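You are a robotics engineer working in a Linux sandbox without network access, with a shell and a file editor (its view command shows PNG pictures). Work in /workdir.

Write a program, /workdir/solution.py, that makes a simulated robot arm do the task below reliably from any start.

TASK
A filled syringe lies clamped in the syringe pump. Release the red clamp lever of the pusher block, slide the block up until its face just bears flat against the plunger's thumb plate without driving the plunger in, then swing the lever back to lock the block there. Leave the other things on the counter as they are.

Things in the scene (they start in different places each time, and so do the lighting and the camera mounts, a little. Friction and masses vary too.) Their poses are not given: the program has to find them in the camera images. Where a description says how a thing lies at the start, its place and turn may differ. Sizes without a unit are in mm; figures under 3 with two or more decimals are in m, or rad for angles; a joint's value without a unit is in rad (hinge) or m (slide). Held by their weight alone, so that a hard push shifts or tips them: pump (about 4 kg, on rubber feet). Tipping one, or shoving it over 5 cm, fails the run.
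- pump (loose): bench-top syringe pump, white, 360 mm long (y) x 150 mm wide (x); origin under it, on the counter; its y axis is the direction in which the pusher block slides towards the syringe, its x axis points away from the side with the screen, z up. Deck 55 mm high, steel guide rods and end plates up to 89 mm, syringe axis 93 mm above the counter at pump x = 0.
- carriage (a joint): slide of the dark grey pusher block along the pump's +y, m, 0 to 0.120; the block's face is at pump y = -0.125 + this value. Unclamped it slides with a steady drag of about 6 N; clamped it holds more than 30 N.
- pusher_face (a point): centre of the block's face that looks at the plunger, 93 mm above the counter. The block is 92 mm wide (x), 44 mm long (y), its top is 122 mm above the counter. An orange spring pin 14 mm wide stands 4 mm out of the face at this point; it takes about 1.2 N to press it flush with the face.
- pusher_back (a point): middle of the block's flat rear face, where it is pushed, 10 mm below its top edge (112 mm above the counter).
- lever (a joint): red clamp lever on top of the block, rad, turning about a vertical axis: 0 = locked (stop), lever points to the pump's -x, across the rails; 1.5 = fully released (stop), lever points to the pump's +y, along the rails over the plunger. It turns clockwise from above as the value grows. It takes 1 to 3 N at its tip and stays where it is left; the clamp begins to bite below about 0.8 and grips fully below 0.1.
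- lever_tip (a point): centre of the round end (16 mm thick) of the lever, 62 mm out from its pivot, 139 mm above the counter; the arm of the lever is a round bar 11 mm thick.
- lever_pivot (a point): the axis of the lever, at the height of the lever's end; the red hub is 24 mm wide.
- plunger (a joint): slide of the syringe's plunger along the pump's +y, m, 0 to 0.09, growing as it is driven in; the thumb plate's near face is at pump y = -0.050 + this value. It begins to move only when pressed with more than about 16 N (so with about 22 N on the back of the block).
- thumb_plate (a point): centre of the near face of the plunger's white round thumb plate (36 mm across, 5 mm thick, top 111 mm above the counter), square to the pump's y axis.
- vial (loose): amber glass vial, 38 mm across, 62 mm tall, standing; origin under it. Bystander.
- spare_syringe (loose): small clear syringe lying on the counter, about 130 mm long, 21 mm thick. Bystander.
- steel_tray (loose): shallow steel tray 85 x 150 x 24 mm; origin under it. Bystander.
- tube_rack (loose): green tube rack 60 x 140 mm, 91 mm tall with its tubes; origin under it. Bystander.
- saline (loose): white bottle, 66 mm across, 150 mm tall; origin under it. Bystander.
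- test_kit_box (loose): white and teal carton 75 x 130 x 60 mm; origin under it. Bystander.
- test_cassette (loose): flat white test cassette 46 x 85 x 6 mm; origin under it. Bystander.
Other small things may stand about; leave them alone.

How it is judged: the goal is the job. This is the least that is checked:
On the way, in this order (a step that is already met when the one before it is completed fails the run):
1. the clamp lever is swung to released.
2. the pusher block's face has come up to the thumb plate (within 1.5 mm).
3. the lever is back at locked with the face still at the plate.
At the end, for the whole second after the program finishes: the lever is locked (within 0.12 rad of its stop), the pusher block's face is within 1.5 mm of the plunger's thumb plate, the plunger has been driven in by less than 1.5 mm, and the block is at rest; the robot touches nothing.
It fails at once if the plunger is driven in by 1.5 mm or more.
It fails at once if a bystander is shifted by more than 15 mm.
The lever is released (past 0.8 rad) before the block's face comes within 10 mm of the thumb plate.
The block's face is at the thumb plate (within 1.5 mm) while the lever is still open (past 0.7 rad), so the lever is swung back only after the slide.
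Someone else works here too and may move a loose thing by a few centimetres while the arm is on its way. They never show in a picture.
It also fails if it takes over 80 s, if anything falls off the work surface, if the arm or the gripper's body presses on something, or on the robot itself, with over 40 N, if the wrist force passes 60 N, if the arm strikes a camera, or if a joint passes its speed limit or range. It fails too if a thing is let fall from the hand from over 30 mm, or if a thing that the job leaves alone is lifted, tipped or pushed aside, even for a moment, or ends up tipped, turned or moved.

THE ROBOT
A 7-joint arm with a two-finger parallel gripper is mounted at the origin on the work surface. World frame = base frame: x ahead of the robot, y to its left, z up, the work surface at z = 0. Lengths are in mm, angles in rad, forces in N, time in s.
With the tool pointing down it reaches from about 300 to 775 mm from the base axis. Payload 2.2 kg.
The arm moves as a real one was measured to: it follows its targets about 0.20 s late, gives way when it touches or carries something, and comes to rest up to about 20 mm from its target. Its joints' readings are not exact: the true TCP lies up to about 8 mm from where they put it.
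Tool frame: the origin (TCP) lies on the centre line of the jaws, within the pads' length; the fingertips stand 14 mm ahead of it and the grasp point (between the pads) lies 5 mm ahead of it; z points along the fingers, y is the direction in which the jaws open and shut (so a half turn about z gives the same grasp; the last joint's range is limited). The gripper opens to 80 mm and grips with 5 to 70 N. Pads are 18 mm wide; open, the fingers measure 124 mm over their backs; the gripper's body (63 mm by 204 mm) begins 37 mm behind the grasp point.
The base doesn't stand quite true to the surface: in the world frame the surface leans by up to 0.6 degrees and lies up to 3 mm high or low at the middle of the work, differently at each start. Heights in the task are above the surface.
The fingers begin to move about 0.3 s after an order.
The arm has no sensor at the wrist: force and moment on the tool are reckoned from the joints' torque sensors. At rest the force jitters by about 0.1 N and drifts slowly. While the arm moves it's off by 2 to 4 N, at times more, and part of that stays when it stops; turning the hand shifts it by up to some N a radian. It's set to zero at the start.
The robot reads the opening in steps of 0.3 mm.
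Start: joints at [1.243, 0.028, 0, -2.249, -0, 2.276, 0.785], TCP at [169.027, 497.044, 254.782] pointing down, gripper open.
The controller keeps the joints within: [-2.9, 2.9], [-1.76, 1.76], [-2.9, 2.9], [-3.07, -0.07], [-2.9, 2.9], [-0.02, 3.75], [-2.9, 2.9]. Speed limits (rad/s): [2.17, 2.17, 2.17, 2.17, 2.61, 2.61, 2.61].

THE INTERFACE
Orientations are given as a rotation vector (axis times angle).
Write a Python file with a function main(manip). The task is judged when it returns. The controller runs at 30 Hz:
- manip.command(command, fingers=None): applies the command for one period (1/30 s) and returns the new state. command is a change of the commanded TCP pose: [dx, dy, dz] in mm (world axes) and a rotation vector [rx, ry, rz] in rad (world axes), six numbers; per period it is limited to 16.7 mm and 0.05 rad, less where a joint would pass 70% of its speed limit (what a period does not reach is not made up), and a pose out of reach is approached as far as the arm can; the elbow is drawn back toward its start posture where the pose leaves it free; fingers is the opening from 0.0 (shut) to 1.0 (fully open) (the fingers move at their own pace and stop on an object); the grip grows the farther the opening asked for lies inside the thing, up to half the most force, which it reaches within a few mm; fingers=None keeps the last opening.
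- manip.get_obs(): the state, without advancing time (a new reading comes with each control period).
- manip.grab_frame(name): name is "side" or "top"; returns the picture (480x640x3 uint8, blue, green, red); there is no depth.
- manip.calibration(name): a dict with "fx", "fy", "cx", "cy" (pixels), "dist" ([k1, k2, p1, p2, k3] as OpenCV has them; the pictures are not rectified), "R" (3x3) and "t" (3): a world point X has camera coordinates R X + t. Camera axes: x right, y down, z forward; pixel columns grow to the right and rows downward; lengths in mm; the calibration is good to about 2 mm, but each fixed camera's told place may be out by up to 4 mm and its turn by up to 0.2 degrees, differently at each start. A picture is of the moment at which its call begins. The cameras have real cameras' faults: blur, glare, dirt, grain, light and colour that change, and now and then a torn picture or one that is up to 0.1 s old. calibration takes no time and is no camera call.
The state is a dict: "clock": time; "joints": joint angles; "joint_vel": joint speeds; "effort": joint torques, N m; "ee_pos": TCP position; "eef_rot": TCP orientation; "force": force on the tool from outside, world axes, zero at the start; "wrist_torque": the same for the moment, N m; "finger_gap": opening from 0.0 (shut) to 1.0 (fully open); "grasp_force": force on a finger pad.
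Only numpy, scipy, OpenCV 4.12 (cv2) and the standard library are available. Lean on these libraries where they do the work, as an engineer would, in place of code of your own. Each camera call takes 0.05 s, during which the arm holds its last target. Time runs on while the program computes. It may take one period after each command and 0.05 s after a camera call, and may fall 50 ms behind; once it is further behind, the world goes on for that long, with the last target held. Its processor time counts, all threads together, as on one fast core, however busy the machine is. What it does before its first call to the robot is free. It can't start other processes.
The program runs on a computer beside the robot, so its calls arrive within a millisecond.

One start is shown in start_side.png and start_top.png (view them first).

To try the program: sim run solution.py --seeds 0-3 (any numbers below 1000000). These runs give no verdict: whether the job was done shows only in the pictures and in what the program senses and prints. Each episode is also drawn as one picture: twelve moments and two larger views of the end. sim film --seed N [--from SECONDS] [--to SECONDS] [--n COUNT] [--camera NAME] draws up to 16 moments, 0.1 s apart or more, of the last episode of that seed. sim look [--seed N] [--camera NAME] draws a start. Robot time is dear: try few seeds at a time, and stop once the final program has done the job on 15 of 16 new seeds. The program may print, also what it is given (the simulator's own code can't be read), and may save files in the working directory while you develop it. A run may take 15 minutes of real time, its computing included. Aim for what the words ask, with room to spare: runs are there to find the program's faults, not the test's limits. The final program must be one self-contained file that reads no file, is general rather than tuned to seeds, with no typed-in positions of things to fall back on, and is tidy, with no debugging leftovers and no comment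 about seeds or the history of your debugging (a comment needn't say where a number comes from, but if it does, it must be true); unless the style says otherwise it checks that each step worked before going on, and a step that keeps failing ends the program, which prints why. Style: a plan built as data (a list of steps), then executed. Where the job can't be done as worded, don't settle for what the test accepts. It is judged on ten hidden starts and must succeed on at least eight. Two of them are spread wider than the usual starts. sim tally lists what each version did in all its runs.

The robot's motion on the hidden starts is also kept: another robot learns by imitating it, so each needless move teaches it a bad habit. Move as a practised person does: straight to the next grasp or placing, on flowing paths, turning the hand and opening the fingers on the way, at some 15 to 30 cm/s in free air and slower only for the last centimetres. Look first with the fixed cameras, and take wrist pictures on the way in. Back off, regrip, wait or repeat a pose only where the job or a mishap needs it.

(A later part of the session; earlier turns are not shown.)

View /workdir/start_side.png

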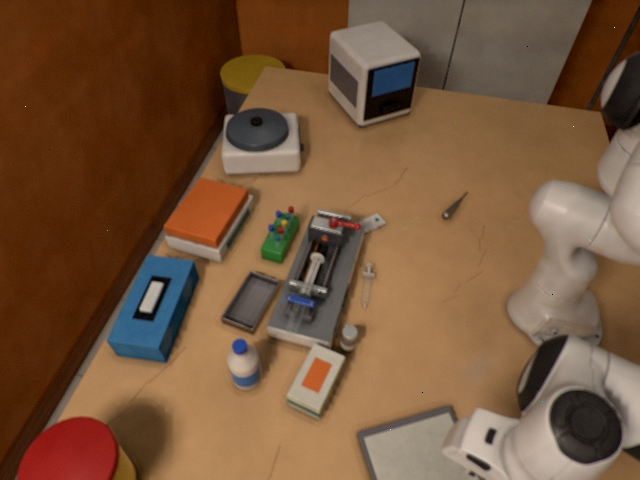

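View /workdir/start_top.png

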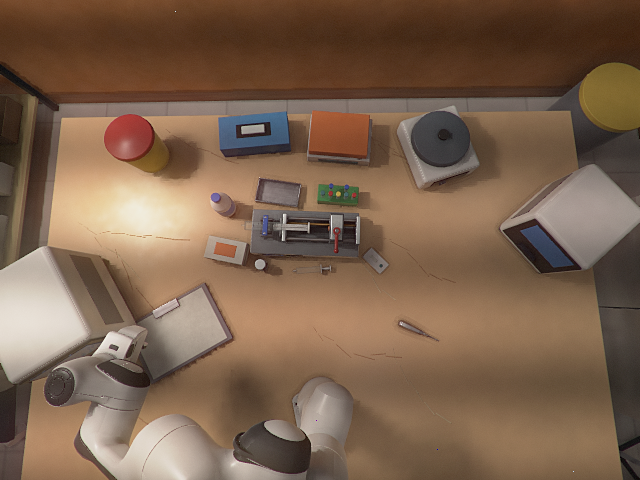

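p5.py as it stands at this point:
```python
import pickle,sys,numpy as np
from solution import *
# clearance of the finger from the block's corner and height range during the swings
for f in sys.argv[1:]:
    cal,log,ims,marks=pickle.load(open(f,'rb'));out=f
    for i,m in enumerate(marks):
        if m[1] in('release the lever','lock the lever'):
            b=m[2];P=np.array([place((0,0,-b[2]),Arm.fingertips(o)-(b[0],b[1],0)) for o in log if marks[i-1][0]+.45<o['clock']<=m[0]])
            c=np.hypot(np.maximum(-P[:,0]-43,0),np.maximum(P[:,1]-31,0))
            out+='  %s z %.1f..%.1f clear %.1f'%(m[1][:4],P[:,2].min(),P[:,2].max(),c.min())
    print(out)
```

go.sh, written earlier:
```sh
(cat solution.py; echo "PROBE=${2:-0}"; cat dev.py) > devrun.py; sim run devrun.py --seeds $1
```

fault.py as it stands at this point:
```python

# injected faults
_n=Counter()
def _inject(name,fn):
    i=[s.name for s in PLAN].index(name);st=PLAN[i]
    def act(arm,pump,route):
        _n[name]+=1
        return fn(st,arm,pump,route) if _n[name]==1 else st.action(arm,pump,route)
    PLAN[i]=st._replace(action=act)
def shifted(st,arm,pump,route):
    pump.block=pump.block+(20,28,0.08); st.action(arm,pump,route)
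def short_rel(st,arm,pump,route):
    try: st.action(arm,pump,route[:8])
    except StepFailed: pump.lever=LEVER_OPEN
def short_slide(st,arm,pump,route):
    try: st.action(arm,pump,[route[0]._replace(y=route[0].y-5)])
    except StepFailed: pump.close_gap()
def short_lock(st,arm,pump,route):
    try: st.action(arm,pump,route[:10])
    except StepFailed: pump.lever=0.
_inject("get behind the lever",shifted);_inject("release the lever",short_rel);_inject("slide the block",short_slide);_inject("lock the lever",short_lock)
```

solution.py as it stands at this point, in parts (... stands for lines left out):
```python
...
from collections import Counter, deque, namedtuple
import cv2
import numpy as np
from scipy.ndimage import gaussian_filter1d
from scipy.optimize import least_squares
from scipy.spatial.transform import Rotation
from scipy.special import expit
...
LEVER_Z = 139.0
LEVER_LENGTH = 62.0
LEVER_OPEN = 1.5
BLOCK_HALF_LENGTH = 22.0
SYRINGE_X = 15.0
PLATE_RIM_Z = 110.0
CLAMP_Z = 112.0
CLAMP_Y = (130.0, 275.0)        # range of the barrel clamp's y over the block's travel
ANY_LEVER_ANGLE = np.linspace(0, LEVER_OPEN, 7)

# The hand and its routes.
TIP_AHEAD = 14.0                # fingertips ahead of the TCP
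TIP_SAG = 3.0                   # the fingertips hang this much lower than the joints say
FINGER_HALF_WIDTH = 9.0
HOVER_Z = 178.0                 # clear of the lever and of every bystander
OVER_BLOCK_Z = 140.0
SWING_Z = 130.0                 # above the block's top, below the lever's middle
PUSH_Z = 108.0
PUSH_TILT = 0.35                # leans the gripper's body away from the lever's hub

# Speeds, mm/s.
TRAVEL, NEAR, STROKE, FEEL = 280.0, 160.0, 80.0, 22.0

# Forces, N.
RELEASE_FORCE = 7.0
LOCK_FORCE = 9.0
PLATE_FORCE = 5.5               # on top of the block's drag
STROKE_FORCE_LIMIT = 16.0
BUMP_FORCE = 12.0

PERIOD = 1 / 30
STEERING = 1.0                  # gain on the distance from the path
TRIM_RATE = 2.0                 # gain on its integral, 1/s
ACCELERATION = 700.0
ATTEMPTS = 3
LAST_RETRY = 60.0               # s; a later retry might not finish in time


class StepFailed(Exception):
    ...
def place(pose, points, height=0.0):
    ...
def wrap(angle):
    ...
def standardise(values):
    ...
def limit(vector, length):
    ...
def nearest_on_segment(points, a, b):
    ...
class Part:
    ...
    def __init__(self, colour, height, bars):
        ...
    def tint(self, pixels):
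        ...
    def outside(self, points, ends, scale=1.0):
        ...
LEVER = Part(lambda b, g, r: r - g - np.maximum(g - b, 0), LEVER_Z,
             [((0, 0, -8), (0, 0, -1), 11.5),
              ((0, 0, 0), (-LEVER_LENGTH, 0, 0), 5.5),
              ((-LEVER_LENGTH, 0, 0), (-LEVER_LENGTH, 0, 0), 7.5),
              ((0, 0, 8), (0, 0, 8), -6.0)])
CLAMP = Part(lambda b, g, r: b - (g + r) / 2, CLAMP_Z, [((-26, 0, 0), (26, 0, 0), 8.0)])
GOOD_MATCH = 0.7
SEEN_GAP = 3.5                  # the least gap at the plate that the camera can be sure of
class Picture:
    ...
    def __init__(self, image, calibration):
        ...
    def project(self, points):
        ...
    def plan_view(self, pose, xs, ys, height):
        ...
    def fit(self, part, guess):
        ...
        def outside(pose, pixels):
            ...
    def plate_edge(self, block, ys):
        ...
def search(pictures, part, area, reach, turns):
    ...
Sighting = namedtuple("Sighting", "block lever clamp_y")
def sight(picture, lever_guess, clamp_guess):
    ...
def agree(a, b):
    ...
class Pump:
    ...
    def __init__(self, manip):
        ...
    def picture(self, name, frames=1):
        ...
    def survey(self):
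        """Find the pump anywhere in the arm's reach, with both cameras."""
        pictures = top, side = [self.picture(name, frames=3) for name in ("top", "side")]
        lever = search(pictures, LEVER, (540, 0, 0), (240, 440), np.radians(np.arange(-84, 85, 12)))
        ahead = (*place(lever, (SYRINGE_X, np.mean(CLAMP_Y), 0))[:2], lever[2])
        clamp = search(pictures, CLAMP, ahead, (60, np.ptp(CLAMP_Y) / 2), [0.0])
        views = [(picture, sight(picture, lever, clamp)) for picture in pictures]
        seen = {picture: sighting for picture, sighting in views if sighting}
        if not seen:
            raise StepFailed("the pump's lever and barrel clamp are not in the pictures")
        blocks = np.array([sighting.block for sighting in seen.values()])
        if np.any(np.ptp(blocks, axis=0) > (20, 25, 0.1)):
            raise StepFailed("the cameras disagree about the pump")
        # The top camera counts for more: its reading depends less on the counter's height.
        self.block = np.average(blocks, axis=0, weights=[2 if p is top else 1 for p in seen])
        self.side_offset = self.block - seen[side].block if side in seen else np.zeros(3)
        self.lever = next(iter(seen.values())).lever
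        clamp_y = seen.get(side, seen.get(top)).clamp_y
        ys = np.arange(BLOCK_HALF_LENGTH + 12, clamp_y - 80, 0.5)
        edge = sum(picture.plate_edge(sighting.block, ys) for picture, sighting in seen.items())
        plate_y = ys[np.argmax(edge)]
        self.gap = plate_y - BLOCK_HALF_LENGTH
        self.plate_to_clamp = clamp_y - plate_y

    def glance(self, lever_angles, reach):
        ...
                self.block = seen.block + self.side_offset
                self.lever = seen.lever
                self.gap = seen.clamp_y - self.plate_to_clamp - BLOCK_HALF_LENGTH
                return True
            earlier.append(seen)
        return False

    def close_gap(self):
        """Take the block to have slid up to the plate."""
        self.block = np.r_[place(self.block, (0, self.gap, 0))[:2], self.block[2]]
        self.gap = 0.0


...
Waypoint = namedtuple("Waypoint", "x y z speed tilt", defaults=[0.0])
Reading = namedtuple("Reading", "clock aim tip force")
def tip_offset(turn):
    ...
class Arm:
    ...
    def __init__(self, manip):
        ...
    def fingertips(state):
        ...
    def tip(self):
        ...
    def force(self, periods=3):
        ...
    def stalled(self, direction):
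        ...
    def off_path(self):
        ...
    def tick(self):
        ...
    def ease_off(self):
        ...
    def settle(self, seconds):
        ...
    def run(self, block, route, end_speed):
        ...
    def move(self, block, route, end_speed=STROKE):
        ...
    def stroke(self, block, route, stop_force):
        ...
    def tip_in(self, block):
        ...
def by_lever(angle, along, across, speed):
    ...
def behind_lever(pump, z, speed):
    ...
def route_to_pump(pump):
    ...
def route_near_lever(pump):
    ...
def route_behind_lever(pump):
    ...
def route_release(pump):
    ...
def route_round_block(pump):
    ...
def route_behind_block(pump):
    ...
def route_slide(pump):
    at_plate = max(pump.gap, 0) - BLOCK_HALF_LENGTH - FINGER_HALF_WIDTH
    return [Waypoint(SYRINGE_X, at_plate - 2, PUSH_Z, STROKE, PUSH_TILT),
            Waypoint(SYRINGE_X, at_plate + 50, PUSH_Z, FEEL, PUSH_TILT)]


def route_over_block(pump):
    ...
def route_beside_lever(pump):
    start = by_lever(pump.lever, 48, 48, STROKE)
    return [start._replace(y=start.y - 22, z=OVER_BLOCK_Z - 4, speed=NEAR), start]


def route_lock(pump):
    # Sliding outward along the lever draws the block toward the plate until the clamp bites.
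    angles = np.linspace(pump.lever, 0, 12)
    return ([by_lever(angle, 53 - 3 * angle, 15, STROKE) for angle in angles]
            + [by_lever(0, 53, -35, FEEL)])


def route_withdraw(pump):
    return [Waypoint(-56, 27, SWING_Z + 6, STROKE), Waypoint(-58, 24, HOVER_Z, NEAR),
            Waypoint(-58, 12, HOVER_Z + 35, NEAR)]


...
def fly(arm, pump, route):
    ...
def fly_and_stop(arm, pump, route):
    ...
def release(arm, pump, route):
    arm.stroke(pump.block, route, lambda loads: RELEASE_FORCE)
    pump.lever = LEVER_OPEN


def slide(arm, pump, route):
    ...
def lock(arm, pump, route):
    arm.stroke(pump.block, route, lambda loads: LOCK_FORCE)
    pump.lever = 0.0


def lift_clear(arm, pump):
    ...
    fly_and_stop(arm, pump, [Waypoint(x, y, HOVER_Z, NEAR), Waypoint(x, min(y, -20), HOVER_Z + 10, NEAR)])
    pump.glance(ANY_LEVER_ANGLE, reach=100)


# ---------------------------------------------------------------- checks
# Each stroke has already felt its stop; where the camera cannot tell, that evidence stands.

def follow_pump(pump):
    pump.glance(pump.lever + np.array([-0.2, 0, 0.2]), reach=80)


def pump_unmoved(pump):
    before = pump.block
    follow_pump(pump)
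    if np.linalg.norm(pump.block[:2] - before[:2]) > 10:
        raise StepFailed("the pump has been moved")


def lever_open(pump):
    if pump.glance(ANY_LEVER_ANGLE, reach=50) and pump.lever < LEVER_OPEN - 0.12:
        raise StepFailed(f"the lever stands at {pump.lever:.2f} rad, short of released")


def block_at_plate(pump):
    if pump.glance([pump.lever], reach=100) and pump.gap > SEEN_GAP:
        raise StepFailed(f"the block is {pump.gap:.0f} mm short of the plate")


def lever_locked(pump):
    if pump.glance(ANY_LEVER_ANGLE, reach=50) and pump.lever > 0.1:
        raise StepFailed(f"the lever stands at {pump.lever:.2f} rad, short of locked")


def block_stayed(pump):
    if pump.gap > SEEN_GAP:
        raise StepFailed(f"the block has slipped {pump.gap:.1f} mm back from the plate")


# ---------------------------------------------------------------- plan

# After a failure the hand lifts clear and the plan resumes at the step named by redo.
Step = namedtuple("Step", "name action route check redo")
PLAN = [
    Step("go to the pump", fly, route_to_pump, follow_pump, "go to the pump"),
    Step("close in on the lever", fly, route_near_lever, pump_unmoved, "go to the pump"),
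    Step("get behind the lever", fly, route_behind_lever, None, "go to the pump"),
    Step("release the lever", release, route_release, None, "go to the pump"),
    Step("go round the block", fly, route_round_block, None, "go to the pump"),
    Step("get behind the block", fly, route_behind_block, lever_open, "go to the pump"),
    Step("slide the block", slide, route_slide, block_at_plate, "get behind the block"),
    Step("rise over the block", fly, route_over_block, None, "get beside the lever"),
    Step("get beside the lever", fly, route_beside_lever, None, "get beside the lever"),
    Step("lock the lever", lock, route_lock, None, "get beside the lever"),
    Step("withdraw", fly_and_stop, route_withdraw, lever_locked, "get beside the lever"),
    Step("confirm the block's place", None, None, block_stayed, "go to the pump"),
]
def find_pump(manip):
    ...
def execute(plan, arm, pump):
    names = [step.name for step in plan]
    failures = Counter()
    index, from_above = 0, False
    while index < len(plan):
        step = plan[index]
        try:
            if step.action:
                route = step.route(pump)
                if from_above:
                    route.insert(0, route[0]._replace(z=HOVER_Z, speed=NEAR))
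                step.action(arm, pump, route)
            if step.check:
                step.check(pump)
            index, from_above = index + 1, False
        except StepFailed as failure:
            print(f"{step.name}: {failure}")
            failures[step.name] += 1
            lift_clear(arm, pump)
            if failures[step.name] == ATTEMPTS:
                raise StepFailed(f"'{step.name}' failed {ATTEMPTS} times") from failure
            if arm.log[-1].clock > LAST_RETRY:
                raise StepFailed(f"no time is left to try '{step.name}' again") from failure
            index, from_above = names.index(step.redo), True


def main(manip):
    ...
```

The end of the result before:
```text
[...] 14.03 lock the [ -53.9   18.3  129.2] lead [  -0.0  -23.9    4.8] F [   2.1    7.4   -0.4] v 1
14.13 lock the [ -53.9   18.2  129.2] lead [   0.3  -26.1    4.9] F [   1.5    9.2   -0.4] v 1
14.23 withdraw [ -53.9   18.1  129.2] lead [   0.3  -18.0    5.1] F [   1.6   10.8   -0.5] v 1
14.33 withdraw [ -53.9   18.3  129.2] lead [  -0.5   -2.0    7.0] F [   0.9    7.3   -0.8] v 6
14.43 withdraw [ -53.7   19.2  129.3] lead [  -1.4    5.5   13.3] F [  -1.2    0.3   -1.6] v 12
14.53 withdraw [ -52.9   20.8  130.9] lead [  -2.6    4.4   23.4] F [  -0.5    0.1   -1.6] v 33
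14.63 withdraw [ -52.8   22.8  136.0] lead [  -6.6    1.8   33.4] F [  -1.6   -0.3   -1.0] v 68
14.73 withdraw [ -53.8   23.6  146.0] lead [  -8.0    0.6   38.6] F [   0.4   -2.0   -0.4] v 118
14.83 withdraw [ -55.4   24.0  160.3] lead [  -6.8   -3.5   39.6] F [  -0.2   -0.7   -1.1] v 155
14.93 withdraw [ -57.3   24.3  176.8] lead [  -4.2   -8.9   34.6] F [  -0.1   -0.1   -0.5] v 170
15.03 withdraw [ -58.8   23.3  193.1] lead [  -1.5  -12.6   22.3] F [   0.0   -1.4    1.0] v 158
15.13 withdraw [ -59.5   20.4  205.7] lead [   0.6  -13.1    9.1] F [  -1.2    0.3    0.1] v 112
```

```bash
cd /workdir; python3 - <<'E'
import re
s=open('solution.py').read()
def rep(a,b):
    global s
    assert s.count(a)==1,a
    s=s.replace(a,b)
rep("STEERING = 1.0 ","STEERING = 0.7 ")
rep("TRIM_RATE = 2.0 ","TRIM_RATE = 1.8 ")
rep("FINGER_HALF_WIDTH = 9.0\n","")
rep("\n# Speeds, mm/s.","""RELEASED_X = -22.5              # where the fingertips stand against the released lever,
BACK_Y = -32.0                  # against the block's back,
LOCKED_Y = 15.5                 # and against the locked lever

# Speeds, mm/s.""")
rep("max(pump.gap, 0) - BLOCK_HALF_LENGTH - FINGER_HALF_WIDTH","BACK_Y + max(pump.gap, 0)")
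rep("    # Sliding outward along the lever draws the block toward the plate until the clamp bites.\n",
"    # Sliding outward draws the block toward the plate until the clamp bites, and ends with the\n    # flat of the fingers on the lever's round end.\n")
rep("53 - 3 * angle, 15","62 - 5 * angle, 15")
rep("by_lever(0, 53, -35, FEEL)","by_lever(0, 62, -35, FEEL)")
rep("by_lever(pump.lever, 48, 48, STROKE)","by_lever(pump.lever, 53, 46, STROKE)")
rep('''[Waypoint(-56, 27, SWING_Z + 6, STROKE), Waypoint(-58, 24, HOVER_Z, NEAR),
            Waypoint(-58, 12, HOVER_Z + 35, NEAR)]''','''[Waypoint(-62, 29, SWING_Z + 6, STROKE), Waypoint(-62, 26, HOVER_Z, NEAR),
            Waypoint(-62, 14, HOVER_Z + 35, NEAR)]''')
rep('''    def close_gap(self):''','''    def correct(self, dx, dy):
        """Shift the block's frame, for good, to where touch has found it."""
        shift = place((0, 0, self.block[2]), (dx, dy, 0))
        self.block, self.side_offset = self.block + shift, self.side_offset + shift

    def close_gap(self):''')
for n in "follow_pump pump_unmoved lever_open block_at_plate lever_locked block_stayed".split():
    rep(f"def {n}(pump):",f"def {n}(arm, pump):")
rep("    follow_pump(pump)\n","    follow_pump(arm, pump)\n")
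rep("step.check(pump)","step.check(arm, pump)")
rep('''def lever_open(''','''def felt_open(arm, pump):
    miss = arm.tip_in(pump.block)[0] - RELEASED_X
    if abs(miss) > 16:
        raise StepFailed(f"the fingers stopped {abs(miss):.0f} mm from the released lever's place")
    pump.correct(np.clip(miss, -8, 8), 0)


def lever_open(''')
rep('''mm short of the plate")
''','''mm short of the plate")
    miss = arm.tip_in(pump.block)[1] - BACK_Y
    if abs(miss) > 16:
        raise StepFailed(f"the fingers stopped {abs(miss):.0f} mm from the end of the slide")
    pump.correct(0, miss)


def felt_locked(arm, pump):
    miss = arm.tip_in(pump.block)[1] - LOCKED_Y
    if miss > 8:
        raise StepFailed(f"the fingers stopped {miss:.0f} mm short of the locked lever's place")
''')
rep("release, route_release, None","release, route_release, felt_open")
rep("lock, route_lock, None","lock, route_lock, felt_locked")
open('solution.py','w').write(s)
E
cat >> p5.py <<'E'
    for i,m in enumerate(marks):
        if m[1] in('release the lever','lock the lever'):
            b=m[2];L=[o for o in log if marks[i-1][0]<o['clock']<=m[0]]
            F=np.array([place((0,0,-b[2]),o['force']) for o in L]);F-=F[:10].mean(0)
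            F=gaussian_filter1d(F,1,axis=0);P=np.array([place((0,0,-b[2]),Arm.fingertips(o)-(b[0],b[1],0)) for o in L])
            print('      ',m[1][:4],'Fmin',F.min(0).round(1),'Fmax',F.max(0).round(1),'Fy open %.1f'%F[P[:,0]>-20,1].max(initial=-9))
E
bash go.sh 16-21 1 | tee o.txt | grep -v "glance True moved \[ *-\?0\.[0-9 ]* *-\?0\."; python3 p5.py $(grep -o 'e/r.*pk' o.txt)
```

```text
seed 16: ran (28.57 s, 0.17 s of it while the program computed)
  peaks (forces smoothed over 0.04 s; joint_speed as a share of its limit): {'wrist_N': 13.33, 'joint_speed': 0.43}
  printed:
    survey [ 510.81 -199.56   -0.1 ] [-3.96  2.56 -0.  ] lever 0.000 gap 55.5
     3.33 go to the pump         tip [-93.79  27.22 186.14] F [-0.3   0.36 -0.27] trim [ 3.97  1.7  -2.07]
     3.72 close in on the lever  tip [-64.09 -26.22 173.36] F [ 0.81 -1.42  0.41] trim [ 5.08  2.19 -2.87]
     4.00 get behind the lever   tip [-61.17 -27.88 156.31] F [-0.15  0.07  0.56] trim [ 5.51  0.69 -2.07]
     6.07 release the lever      tip [-21.05  48.06 131.6 ] F [-7.06  2.31  2.48] trim [ 3.17 -5.17  1.08]
     6.77 go round the block     tip [-41.77  10.58 133.83] F [ 0.92 -0.21 -0.61] trim [ 2.14 -5.43  0.69]
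     7.53 get behind the block   tip [ -6.17 -51.22 121.08] F [-0.36 -0.2  -1.73] trim [ 4.95 -3.97 -0.16]
            glance True moved [-0.3   1.15] dyaw -0.001 lever 1.507 gap 55.3  cpu 0.074
    10.35 slide the block        tip [ 19.59  27.65 106.45] F [ -0.11 -11.93  -0.48] trim [ 4.95 -3.97 -0.16]
    10.87 rise over the block    tip [ 20.85 -40.4  111.74] F [-1.72  0.99 -0.98] trim [ 3.3  -3.46  1.61]
    11.67 get beside the lever   tip [ 43.05  39.39 131.49] F [-0.6 -0.2 -1.6] trim [-0.61 -2.43  3.07]
    14.40 lock the lever         tip [-61.77  15.33 129.55] F [-0.66  8.79  0.42] trim [-0.67  0.18  4.52]
    15.47 withdraw               tip [-63.46  19.67 210.99] F [-0.93 -1.58 -0.22] trim [-1.88 -0.7   4.09]
    Done: the block is locked against the thumb plate.
    PROBE back dy 0.05  top z 3.6
    e/r7736.pk
seed 17: ran (28.32 s, 0.09 s of it while the program computed)
  peaks (forces smoothed over 0.04 s; joint_speed as a share of its limit): {'wrist_N': 12.45, 'joint_speed': 0.39}
  printed:
    survey [ 505.54 -116.96   -0.09] [-3.39  4.16  0.  ] lever 0.005 gap 82.5
     3.12 go to the pump         tip [-98.72  27.85 186.99] F [-0.39  1.26  0.4 ] trim [ 2.59  1.2  -1.01]
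     3.54 close in on the lever  tip [-64.09 -28.46 173.35] F [ 1.39 -1.04  1.79] trim [ 4.37  2.01 -1.69]
     3.83 get behind the lever   tip [-61.31 -30.96 156.01] F [1.09 0.34 2.58] trim [ 5.3   0.37 -1.25]
     5.96 release the lever      tip [-16.62  45.25 130.99] F [-6.19  0.58  5.07] trim [ 4.28 -1.52 -0.96]
     6.66 go round the block     tip [-38.71  16.8  132.28] F [0.36 1.67 1.58] trim [ 3.57  0.64 -1.34]
     7.42 get behind the block   tip [ -7.74 -47.82 122.38] F [0.89 0.66 1.33] trim [ 4.21  1.4  -0.94]
     9.91 slide the block        tip [ 16.94  48.22 106.58] F [ -2.94 -12.36   4.05] trim [ 4.21  1.4  -0.94]
    10.43 rise over the block    tip [ 19.   -37.19 108.87] F [-0.52  0.5   1.81] trim [2.62 1.56 0.22]
    11.22 get beside the lever   tip [ 36.49  41.69 138.46] F [-0.77  0.69  1.58] trim [3.59 0.39 1.32]
    14.26 lock the lever         tip [-59.45  14.6  129.97] F [ 0.86  9.82 -0.24] trim [0.15 4.35 3.2 ]
    15.36 withdraw               tip [-63.59  19.02 210.54] F [ 0.22 -0.72  1.31] trim [-1.8   0.33  3.55]
    Done: the block is locked against the thumb plate.
    PROBE back dy 0.13  top z 1.3
    e/r5362.pk
seed 18: ran (26.85 s, 0.12 s of it while the program computed)
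  peaks (forces smoothed over 0.04 s; joint_speed as a share of its limit): {'wrist_N': 14.0, 'joint_speed': 0.5}
  printed:
    survey [483.62  31.62  -0.29] [ 0.46 -2.44 -0.  ] lever -0.002 gap 64.0
     2.57 go to the pump         tip [-107.43    1.96  187.12] F [-0.82 -0.06 -0.36] trim [-1.17 -0.71  0.91]
     2.95 close in on the lever  tip [-66.5  -34.45 175.88] F [ 1.2 -2.1  0.5] trim [1.83 0.92 0.03]
     3.23 get behind the lever   tip [-63.06 -34.89 157.7 ] F [ 0.85 -1.01  0.77] trim [ 3.76 -0.01  0.19]
     5.37 release the lever      tip [-17.4   43.57 129.79] F [-5.98 -7.44  3.77] trim [ 6.07  2.72 -1.84]
     6.07 go round the block     tip [-37.63  25.45 132.32] F [0.19 0.08 0.86] trim [ 6.24  4.09 -1.32]
     6.83 get behind the block   tip [-10.52 -52.69 128.73] F [-0.61  0.17  0.59] trim [2.67 4.51 1.26]
     9.08 slide the block        tip [ 10.16  34.11 110.38] F [ -2.15 -12.53   4.45] trim [2.67 4.51 1.26]
            glance True moved [0.34 3.55] dyaw 0.002 lever 1.495 gap -3.5  cpu 0.038
     9.60 rise over the block    tip [ 16.78 -36.28 113.97] F [-0.98 -0.83  0.24] trim [5.38 3.88 0.81]
    10.40 get beside the lever   tip [ 35.84  38.35 138.92] F [ 0.43 -0.11  0.22] trim [5.86 1.31 0.22]
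    13.57 lock the lever         tip [-59.2   15.15 131.16] F [1.79 8.41 0.7 ] trim [1.27 6.3  1.52]
    14.63 withdraw               tip [-60.87  21.47 209.05] F [-0.63 -0.21  0.99] trim [-0.34  1.02  1.57]
    Done: the block is locked against the thumb plate.
    PROBE back dy -0.02  top z 2.7
    e/r13952.pk
seed 19: ran (27.47 s, 0.06 s of it while the program computed)
  peaks (forces smoothed over 0.04 s; joint_speed as a share of its limit): {'wrist_N': 14.45, 'joint_speed': 0.45}
  printed:
    survey [510.88  44.37  -0.3 ] [-1.38  3.11  0.  ] lever -0.002 gap 89.0
     2.56 go to the pump         tip [-110.71   -1.53  187.22] F [ 0.06  0.95 -2.53] trim [-0.47 -0.37  0.71]
     2.94 close in on the lever  tip [-66.9  -34.44 175.16] F [0.48 0.94 0.29] trim [ 2.36  1.41 -0.19]
     3.23 get behind the lever   tip [-63.62 -33.8  156.45] F [ 0.01  2.01 -1.35] trim [4.27 0.54 0.01]
     5.26 release the lever      tip [-19.99  43.48 129.94] F [-6.74 -0.57  3.19] trim [ 5.88  2.96 -1.96]
     5.96 go round the block     tip [-37.12  24.63 131.71] F [-0.91  2.16 -2.38] trim [ 5.94  3.63 -1.45]
     6.72 get behind the block   tip [ -9.94 -53.44 128.64] F [-0.09  1.66 -0.85] trim [2.99 4.37 1.02]
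     9.41 slide the block        tip [ 11.45  59.69 110.56] F [ -3.7  -11.47   3.49] trim [2.99 4.37 1.02]
            glance True moved [0.39 5.69] dyaw 0.003 lever 1.511 gap -5.8  cpu 0.071
     9.97 rise over the block    tip [ 17.43 -36.67 113.62] F [ 0.85  0.75 -2.08] trim [5.07 3.91 0.51]
    10.78 get beside the lever   tip [ 36.29  36.57 138.32] F [-0.87  2.1  -2.01] trim [ 6.05  1.4  -0.14]
    13.88 lock the lever         tip [-58.96  15.07 131.13] F [ 2.47 11.26 -2.32] trim [0.31 6.88 2.13]
    14.94 withdraw               tip [-60.75  22.   209.76] F [-0.07  2.04 -1.74] trim [-0.72  1.49  2.11]
    Done: the block is locked against the thumb plate.
    PROBE back dy 0.00  top z 1.6
    e/r26122.pk
seed 20: ran (27.77 s)
  peaks (forces smoothed over 0.04 s; joint_speed as a share of its limit): {'wrist_N': 14.39, 'joint_speed': 0.36}
  printed:
    survey [584.25 -45.56   0.02] [-2.25  0.81 -0.  ] lever -0.007 gap 63.5
     2.97 go to the pump         tip [-99.63  23.74 187.3 ] F [-0.71 -0.32  1.39] trim [ 3.44  2.27 -1.44]
     3.35 close in on the lever  tip [-64.36 -29.01 172.05] F [-1.07 -0.44  2.57] trim [ 5.21  3.36 -1.78]
     3.63 get behind the lever   tip [-61.64 -30.15 156.08] F [-1.26 -0.23  2.58] trim [ 6.32  1.71 -1.28]
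     5.40 release the lever      tip [-20.39  45.24 131.58] F [-8.58 -1.21  5.22] trim [ 6.83 -0.91 -0.26]
     6.10 go round the block     tip [-34.95  15.56 132.83] F [-2.14  1.68  1.45] trim [ 6.05  0.25 -0.7 ]
     6.87 get behind the block   tip [ -6.19 -48.93 123.07] F [-2.49 -1.03  2.74] trim [ 5.62  1.52 -0.19]
     9.62 slide the block        tip [ 17.1   34.49 106.73] F [ -4.73 -14.29   7.16] trim [ 5.62  1.52 -0.19]
            glance True moved [0.08 1.51] dyaw -0.000 lever 1.496 gap -1.5  cpu 0.037
    10.10 rise over the block    tip [ 19.32 -36.58 108.96] F [-2.56 -1.86  2.53] trim [4.26 1.62 0.95]
    10.90 get beside the lever   tip [ 36.8   43.14 138.07] F [-2.47  0.11  1.7 ] trim [3.53 0.58 2.48]
    13.63 lock the lever         tip [-59.    14.95 130.35] F [-2.35  8.74  3.08] trim [-0.38  4.73  3.16]
    14.73 withdraw               tip [-64.23  18.18 210.61] F [-1.76  0.59  1.35] trim [-2.42  0.5   3.12]
    Done: the block is locked against the thumb plate.
    PROBE back dy 0.13  top z 1.9
    e/r34814.pk
seed 21: ran (27.75 s, 0.05 s of it while the program computed)
  peaks (forces smoothed over 0.04 s; joint_speed as a share of its limit): {'wrist_N': 14.58, 'joint_speed': 0.36}
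  printed:
    survey [549.88 -73.94  -0.28] [ 4.66  2.17 -0.01] lever 0.009 gap 94.0
     2.98 go to the pump         tip [-110.86   10.02  187.37] F [0.83 1.64 0.59] trim [ 2.63  1.5  -0.92]
     3.37 close in on the lever  tip [-67.49 -29.46 173.43] F [1.98 0.63 0.45] trim [ 4.64  2.64 -1.6 ]
     3.65 get behind the lever   tip [-64.38 -28.44 156.73] F [0.04 1.93 0.98] trim [ 5.74  1.07 -1.16]
     5.62 release the lever      tip [-19.7  42.5 130.3] F [-6.42 -3.48  3.93] trim [ 7.27  2.08 -1.13]
     6.32 go round the block     tip [-36.45  23.55 132.87] F [-0.11  2.53 -0.29] trim [ 7.43  3.51 -1.09]
     7.08 get behind the block   tip [ -8.   -49.16 127.96] F [1.85 0.66 1.98] trim [5.12 4.39 0.81]
            glance True moved [-0.84  1.54] dyaw -0.009 lever 1.519 gap 92.7  cpu 0.088
     9.80 slide the block        tip [ 14.45  57.99 108.23] F [ -0.87 -10.69   3.72] trim [5.12 4.39 0.81]
            glance True moved [-0.04  1.15] dyaw 0.004 lever 1.514 gap -1.4  cpu 0.027
    10.28 rise over the block    tip [ 17.52 -35.07 110.44] F [ 0.62  2.44 -0.84] trim [5.36 4.33 0.61]
    11.08 get beside the lever   tip [ 37.44  42.35 138.27] F [0.97 1.98 1.13] trim [6.04 1.83 0.4 ]
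    14.18 lock the lever         tip [-59.3   15.31 130.79] F [ 5.44 10.76  0.82] trim [1.41 4.8  2.62]
    15.25 withdraw               tip [-61.38  19.3  210.12] F [1.75 1.12 0.2 ] trim [-0.63  0.42  2.97]
    Done: the block is locked against the thumb plate.
    PROBE back dy -0.40  top z 1.8
    e/r20718.pk
seed 16 drawn, picture: /workdir/pics/film_42_16.png
seed 17 drawn, picture: /workdir/pics/film_42_17.png
seed 18 drawn, picture: /workdir/pics/film_42_18.png
seed 19 drawn, picture: /workdir/pics/film_42_19.png
seed 20 drawn, picture: /workdir/pics/film_42_20.png
seed 21 drawn, picture: /workdir/pics/film_42_21.png
6 run
e/r7736.pk  rele z 125.5..132.0 clear 1.4  lock z 127.1..132.0 clear 10.0
       rele Fmin [-7.3 -5.  -2.6] Fmax [1.1 3.2 2.9] Fy open -9.0
       lock Fmin [-2.1 -2.7 -0.7] Fmax [6.7 9.3 2.5] Fy open 1.1
e/r5362.pk  rele z 127.4..132.1 clear 1.7  lock z 123.1..130.7 clear 5.9
       rele Fmin [-7.  -3.7 -1.9] Fmax [0.3 0.9 4. ] Fy open 0.9
       lock Fmin [-1.7 -1.5 -2.1] Fmax [ 5.1 10.1  1.7] Fy open 1.2
e/r13952.pk  rele z 129.6..131.8 clear 0.0  lock z 124.7..131.2 clear 3.2
       rele Fmin [-6.6 -6.2 -0.7] Fmax [0.2 0.8 3.2] Fy open -2.7
       lock Fmin [-0.9 -2.  -1.1] Fmax [6.6 8.4 2.8] Fy open 0.5
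e/r26122.pk  rele z 129.7..131.7 clear 0.0  lock z 124.8..131.5 clear 1.6
       rele Fmin [-7.2 -3.8 -1.1] Fmax [1.3 1.5 4.3] Fy open -2.0
       lock Fmin [-1.7 -1.7 -1.7] Fmax [ 7.  10.4  1.8] Fy open 2.1
e/r34814.pk  rele z 126.8..131.9 clear 2.4  lock z 123.1..131.1 clear 3.6
       rele Fmin [-6.1 -3.8 -2.7] Fmax [1.2 0.1 3.4] Fy open -9.0
       lock Fmin [-1.1 -1.5 -3.1] Fmax [6.1 9.4 1. ] Fy open 1.5
e/r20718.pk  rele z 129.0..130.5 clear 0.4  lock z 124.3..131.0 clear 3.1
       rele Fmin [-7.7 -5.1 -1.3] Fmax [0.9 0.7 3.6] Fy open -2.3
       lock Fmin [-0.9 -1.8 -1.7] Fmax [6.8 9.4 1.4] Fy open 0.7
```

```bash
cd /workdir; python3 - <<'E'
s=open('solution.py').read()
def rep(a,b):
    global s
    assert s.count(a)==1,a
    s=s.replace(a,b)
rep('''        edge = sum(picture.plate_edge(sighting.block, ys) for picture, sighting in seen.items())
        plate_y = ys[np.argmax(edge)]
''','''        edges = {picture: picture.plate_edge(sighting.block, ys) for picture, sighting in seen.items()}
        plate_y = ys[np.argmax(sum(edges.values()))]
        if side in seen:    # it always sees the top of the rim; the top camera may see the bottom
            plate_y = ys[np.argmax(edges[side] * (np.abs(ys - plate_y) < 7))]
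''')
rep("RELEASE_FORCE)\n    pump.lever = LEVER_OPEN\n","RELEASE_FORCE)\n")
rep("LOCK_FORCE)\n    pump.lever = 0.0\n","LOCK_FORCE)\n")
rep("    pump.correct(np.clip(miss, -8, 8), 0)\n","    pump.correct(np.clip(miss, -8, 8), 0)\n    pump.lever = LEVER_OPEN\n")
rep('''short of the locked lever's place")\n''','''short of the locked lever's place")\n    pump.lever = 0.0\n''')
open('solution.py','w').write(s)
f=open('fault.py').read()
f=f[:f.index('def shifted')]+'''def shifted(st,arm,pump,route):
    d=[(0,32,0),(30,0,0),(-30,-10,0)][int(abs(pump.calibration['top']['t'][0])*1000)%3];print('INJECT',d)
    pump.block=pump.block+place((0,0,pump.block[2]),d); st.action(arm,pump,route_behind_lever(pump))
_inject("get behind the lever",shifted)
'''
open('fault2.py','w').write(f)
E
python3 - <<'E'
import pickle,numpy as np
from solution import *
for f in 'r7736 r5362 r13952 r26122 r34814 r20718'.split():
    cal,log,ims,marks=pickle.load(open(f'e/{f}.pk','rb'))
    m=[k for k in marks if k[1]=='rise over the block'][0];b=m[2]
    P=np.array([place((0,0,-b[2]),Arm.fingertips(o)-(b[0],b[1],0)) for o in log if m[0]<o['clock']<m[0]+1])
    print(f,int(f[1:])%3,P[np.argmax(P[:,1]>-32)].round(1))
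E
(cat solution.py; echo PROBE=0; cat dev.py fault2.py) > devfault.py; for s in 16 17 19 20; do sim run devfault.py --seeds $s; done | grep -v "glance True moved \[ *-\?0\.[0-9 ]* *-\?0\."
```

```text
r7736 2 [ 40.  -29.  139.4]
r5362 1 [ 35.8 -31.2 135.6]
r13952 2 [ 37.3 -28.1 137.6]
r26122 1 [ 36.1 -28.4 138.3]
r34814 2 [ 37.8 -31.9 134.8]
r20718 0 [ 36.1 -30.2 134.3]
seed 16: ran (22.5 s)
  peaks (forces smoothed over 0.04 s; joint_speed as a share of its limit): {'wrist_N': 21.03, 'joint_speed': 0.43}
  printed:
    survey [ 510.81 -199.56   -0.1 ] [-3.96  2.56 -0.  ] lever 0.000 gap 52.5
     3.33 go to the pump         tip [-93.79  27.22 186.14] F [-0.3   0.36 -0.27] trim [ 3.97  1.7  -2.07]
     3.72 close in on the lever  tip [-64.09 -26.22 173.36] F [ 0.81 -1.42  0.41] trim [ 5.08  2.19 -2.87]
    INJECT (-30, -10, 0)
     4.23 get behind the lever   tip [-37.66 -29.74 143.21] F [ 0.97 -0.85  0.55] trim [ 6.02 -1.42 -2.07]
     6.13 release the lever      tip [-37.59  60.18 130.88] F [-16.55   9.56   5.05] trim [ 6.09 -8.11  2.28]
     6.83 go round the block     tip [-39.35   7.36 137.32] F [ 0.29 -0.48 -0.43] trim [  6.33 -11.64   1.66]
     7.57 get behind the block   tip [ -3.57 -55.83 123.62] F [ 0.08 -1.35 -1.04] trim [ 7.9  -8.93 -1.04]
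            glance True moved [28.91  9.87] dyaw -0.003 lever 0.776 gap 53.4  cpu 0.193
    get behind the block: the lever stands at 0.78 rad, short of released
     9.18 go to the pump         tip [-42.71 -33.78 176.91] F [ 0.34 -1.42 -0.62] trim [ 1.6  -5.79  1.17]
     9.57 close in on the lever  tip [-64.28   8.63 174.49] F [-0.16 -0.8   0.38] trim [-0.58 -6.21  3.1 ]
     9.85 get behind the lever   tip [-71.93  13.23 160.28] F [ 0.28 -1.03  0.99] trim [ 0.18 -4.94  3.41]
    11.72 release the lever      tip [-12.97  46.09 130.98] F [-7.21 -1.42  2.83] trim [ 2.38 -5.21 -1.73]
    12.42 go round the block     tip [-40.63  17.1  132.12] F [ 0.26  0.63 -0.2 ] trim [ 2.07 -3.64 -1.17]
    13.15 get behind the block   tip [ -8.71 -50.25 122.23] F [ 0.51 -0.08 -0.47] trim [ 4.43 -2.27 -1.23]
            glance True moved [-0.21  2.81] dyaw 0.001 lever 1.510 gap 51.7  cpu 0.096
    16.10 slide the block        tip [ 18.43  26.92 105.86] F [ -0.72 -12.13   0.39] trim [ 4.43 -2.27 -1.23]
            glance True moved [0.39 4.14] dyaw 0.003 lever 1.500 gap -4.2  cpu 0.030
    16.62 rise over the block    tip [ 20.64 -37.89 110.55] F [ 0.21  0.3  -2.12] trim [ 3.06 -1.96  0.84]
    17.42 get beside the lever   tip [ 42.94  40.55 131.59] F [ 0.67 -0.47  0.15] trim [-0.73 -1.64  2.56]
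    20.08 lock the lever         tip [-61.84  15.34 129.42] F [1.11 8.75 1.16] trim [-0.62  0.4   4.75]
    21.15 withdraw               tip [-63.53  19.54 211.24] F [-0.3  -0.47  0.66] trim [-1.75 -0.11  4.36]
    Done: the block is locked against the thumb plate.
    e/r7736.pk
seed 16 drawn, picture: /workdir/pics/film_43_16.png
1 run
seed 17: ran (19.94 s, 0.09 s of it while the program computed)
  peaks (forces smoothed over 0.04 s; joint_speed as a share of its limit): {'wrist_N': 18.3, 'joint_speed': 0.39}
  printed:
    survey [ 505.54 -116.96   -0.09] [-3.39  4.16  0.  ] lever 0.005 gap 79.5
     3.12 go to the pump         tip [-98.72  27.85 186.99] F [-0.39  1.26  0.4 ] trim [ 2.59  1.2  -1.01]
     3.54 close in on the lever  tip [-64.09 -28.46 173.35] F [ 1.39 -1.04  1.79] trim [ 4.37  2.01 -1.69]
    INJECT (30, 0, 0)
     4.03 get behind the lever   tip [-81.48 -34.51 147.25] F [-0.01  0.81  1.48] trim [ 5.56 -1.65 -1.18]
     5.46 release the lever      tip [-45.13  35.07 131.28] F [-13.37  -5.29   7.68] trim [ 6.22 -3.9  -0.21]
    release the lever: the fingers stopped 23 mm from the released lever's place
            glance True moved [-30.46   4.26] dyaw -0.003 lever 1.508 gap 74.9  cpu 0.066
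     7.26 go to the pump         tip [-20.15  15.47 180.91] F [ 0.19 -0.51  0.16] trim [ 2.96 -2.83  3.38]
     7.64 close in on the lever  tip [-36.61  54.4  173.06] F [0.49 0.56 2.62] trim [ 0.79 -3.26  4.12]
            glance True moved [0.41 5.43] dyaw 0.003 lever 1.489 gap 69.7  cpu 0.125
     8.01 get behind the lever   tip [-43.33  50.52 159.37] F [-0.39  0.07  2.86] trim [ 1.66 -2.8   4.3 ]
     9.11 release the lever      tip [-19.58  47.84 131.16] F [-7.5   1.34  6.46] trim [ 2.79 -2.61  0.62]
     9.81 go round the block     tip [-39.03  16.62 135.72] F [1.4  2.53 1.16] trim [ 1.93 -2.26  1.62]
    10.57 get behind the block   tip [ -7.98 -50.3  123.63] F [ 0.22 -0.13  2.88] trim [ 3.16 -0.58  0.57]
            glance True moved [-0.77 -6.1 ] dyaw -0.004 lever 1.508 gap 75.9  cpu 0.205
    13.31 slide the block        tip [ 16.63  44.4  107.79] F [ -2.51 -12.62   5.64] trim [ 3.16 -0.58  0.57]
            glance True moved [0.12 2.71] dyaw -0.002 lever 1.506 gap -2.9  cpu 0.025
    13.79 rise over the block    tip [ 18.1  -36.67 109.23] F [-0.92  0.27  0.7 ] trim [ 2.08 -0.27  0.89]
    14.59 get beside the lever   tip [ 36.63  40.66 138.78] F [ 0.38 -0.33  1.57] trim [ 3.18 -0.89  1.89]
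    17.49 lock the lever         tip [-58.97  14.57 129.79] F [ 0.98  9.58 -1.24] trim [-0.08  4.34  3.74]
    18.59 withdraw               tip [-63.71  18.92 210.88] F [0.02 0.54 1.96] trim [-2.02  0.87  3.91]
    Done: the block is locked against the thumb plate.
    e/r5362.pk
seed 17 drawn, picture: /workdir/pics/film_44_17.png
1 run
seed 19: ran (19.07 s, 0.06 s of it while the program computed)
  peaks (forces smoothed over 0.04 s; joint_speed as a share of its limit): {'wrist_N': 18.97, 'joint_speed': 0.45}
  printed:
    survey [510.88  44.37  -0.3 ] [-1.38  3.11  0.  ] lever -0.002 gap 92.5
     2.56 go to the pump         tip [-110.71   -1.53  187.22] F [ 0.06  0.95 -2.53] trim [-0.47 -0.37  0.71]
     2.94 close in on the lever  tip [-66.9  -34.44 175.16] F [0.48 0.94 0.29] trim [ 2.36  1.41 -0.19]
    INJECT (30, 0, 0)
     3.42 get behind the lever   tip [-82.64 -36.97 147.7 ] F [-0.9   1.44 -1.03] trim [ 4.94 -0.26  0.14]
     4.86 release the lever      tip [-47.17  32.26 130.59] F [-14.03  -6.38   4.32] trim [ 6.48 -0.71 -1.58]
    release the lever: the fingers stopped 25 mm from the released lever's place
            glance True moved [-30.09  18.71] dyaw 0.000 lever 1.512 gap 73.7  cpu 0.143
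     6.72 go to the pump         tip [-32.39  10.82 184.25] F [ 0.56  1.49 -1.78] trim [ 2.41 -0.98  1.85]
     7.11 close in on the lever  tip [-41.9   51.15 174.88] F [-0.11  1.32 -1.58] trim [ 5.04 -1.32  0.64]
            glance False moved [0. 0.] dyaw 0.000 lever 1.508 gap 73.7  cpu 0.284
     7.49 get behind the lever   tip [-39.25  53.81 154.06] F [-0.11  0.25 -0.5 ] trim [ 5.91 -0.35  0.67]
     8.46 release the lever      tip [-22.34  48.24 130.69] F [-7.05  1.18 -0.9 ] trim [ 5.65  0.78 -0.21]
     9.16 go round the block     tip [-36.37  23.77 133.62] F [-0.21  2.48 -1.9 ] trim [5.45 1.22 0.95]
     9.89 get behind the block   tip [-13.04 -55.33 130.65] F [ 0.3   1.32 -0.31] trim [2.18 2.51 1.9 ]
    12.47 slide the block        tip [  9.45  41.7  111.93] F [ -3.79 -11.24   5.98] trim [2.18 2.51 1.9 ]
            glance True moved [0.4  2.03] dyaw 0.003 lever 1.513 gap -2.1  cpu 0.048
    12.99 rise over the block    tip [ 16.51 -37.87 115.15] F [-0.87  2.31 -1.71] trim [4.99 1.81 0.87]
    13.79 get beside the lever   tip [ 36.9   35.54 137.71] F [-0.24  1.9  -1.49] trim [ 6.29  0.08 -0.24]
    16.66 lock the lever         tip [-58.41  15.52 131.07] F [ 3.09 10.29 -2.33] trim [0.83 6.5  2.6 ]
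    17.73 withdraw               tip [-60.66  21.46 210.22] F [ 0.29  0.76 -0.79] trim [-0.84  1.34  2.35]
    Done: the block is locked against the thumb plate.
    e/r26122.pk
seed 19 drawn, picture: /workdir/pics/film_45_19.png
1 run
seed 20: ran (22.48 s)
  peaks (forces smoothed over 0.04 s; joint_speed as a share of its limit): {'wrist_N': 14.41, 'joint_speed': 0.36}
  printed:
    survey [584.25 -45.56   0.02] [-2.25  0.81 -0.  ] lever -0.007 gap 62.5
     2.97 go to the pump         tip [-99.63  23.74 187.3 ] F [-0.71 -0.32  1.39] trim [ 3.44  2.27 -1.44]
     3.35 close in on the lever  tip [-64.36 -29.01 172.05] F [-1.07 -0.44  2.57] trim [ 5.21  3.36 -1.78]
    INJECT (-30, -10, 0)
     3.87 get behind the lever   tip [-37.05 -29.74 142.67] F [-3.18 -0.3   2.46] trim [ 6.92  0.28 -1.24]
     7.03 release the lever      tip [ 13.96  47.35 129.72] F [-3.6  -0.13  1.43] trim [ 4.88 -3.16 -0.11]
    release the lever: the fingers met no stop
            glance True moved [29.74  9.78] dyaw -0.003 lever -0.003 gap 61.8  cpu 0.095
     8.67 go to the pump         tip [-17.69 -28.6  185.08] F [-1.66 -0.16  1.16] trim [ 1.64 -1.49  3.46]
     9.05 close in on the lever  tip [-50.11 -35.79 174.07] F [-1.23 -0.88  1.51] trim [ 1.22 -2.07  5.73]
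     9.33 get behind the lever   tip [-60.55 -34.39 160.96] F [-1.58  0.51  2.65] trim [ 0.36 -2.18  6.26]
    11.50 release the lever      tip [-20.44  42.57 130.22] F [-8.66 -2.39  4.72] trim [ 0.48 -0.86 -2.37]
    12.20 go round the block     tip [-41.11  17.89 133.8 ] F [-1.94  1.76  1.61] trim [ 0.22  0.67 -1.02]
    12.97 get behind the block   tip [ -9.43 -48.01 122.57] F [-3.59 -1.32  1.75] trim [2.03 2.38 0.24]
    15.78 slide the block        tip [ 14.62  34.42 106.7 ] F [ -6.23 -14.14   6.86] trim [2.03 2.38 0.24]
            glance True moved [0.08 2.62] dyaw 0.000 lever 1.496 gap -2.6  cpu 0.031
    16.30 rise over the block    tip [ 18.74 -35.83 110.38] F [-2.83 -1.67  1.23] trim [2.37 2.65 1.51]
    17.10 get beside the lever   tip [ 36.61  43.09 138.35] F [-1.84  0.45  1.36] trim [2.73 1.11 2.62]
    20.03 lock the lever         tip [-59.75  14.8  130.34] F [-0.09  8.71  1.6 ] trim [-0.92  4.67  3.22]
    21.13 withdraw               tip [-64.07  17.97 210.76] F [-0.17 -0.25  1.76] trim [-2.41  0.75  3.35]
    Done: the block is locked against the thumb plate.
    e/r34814.pk
seed 20 drawn, picture: /workdir/pics/film_46_20.png
1 run
```

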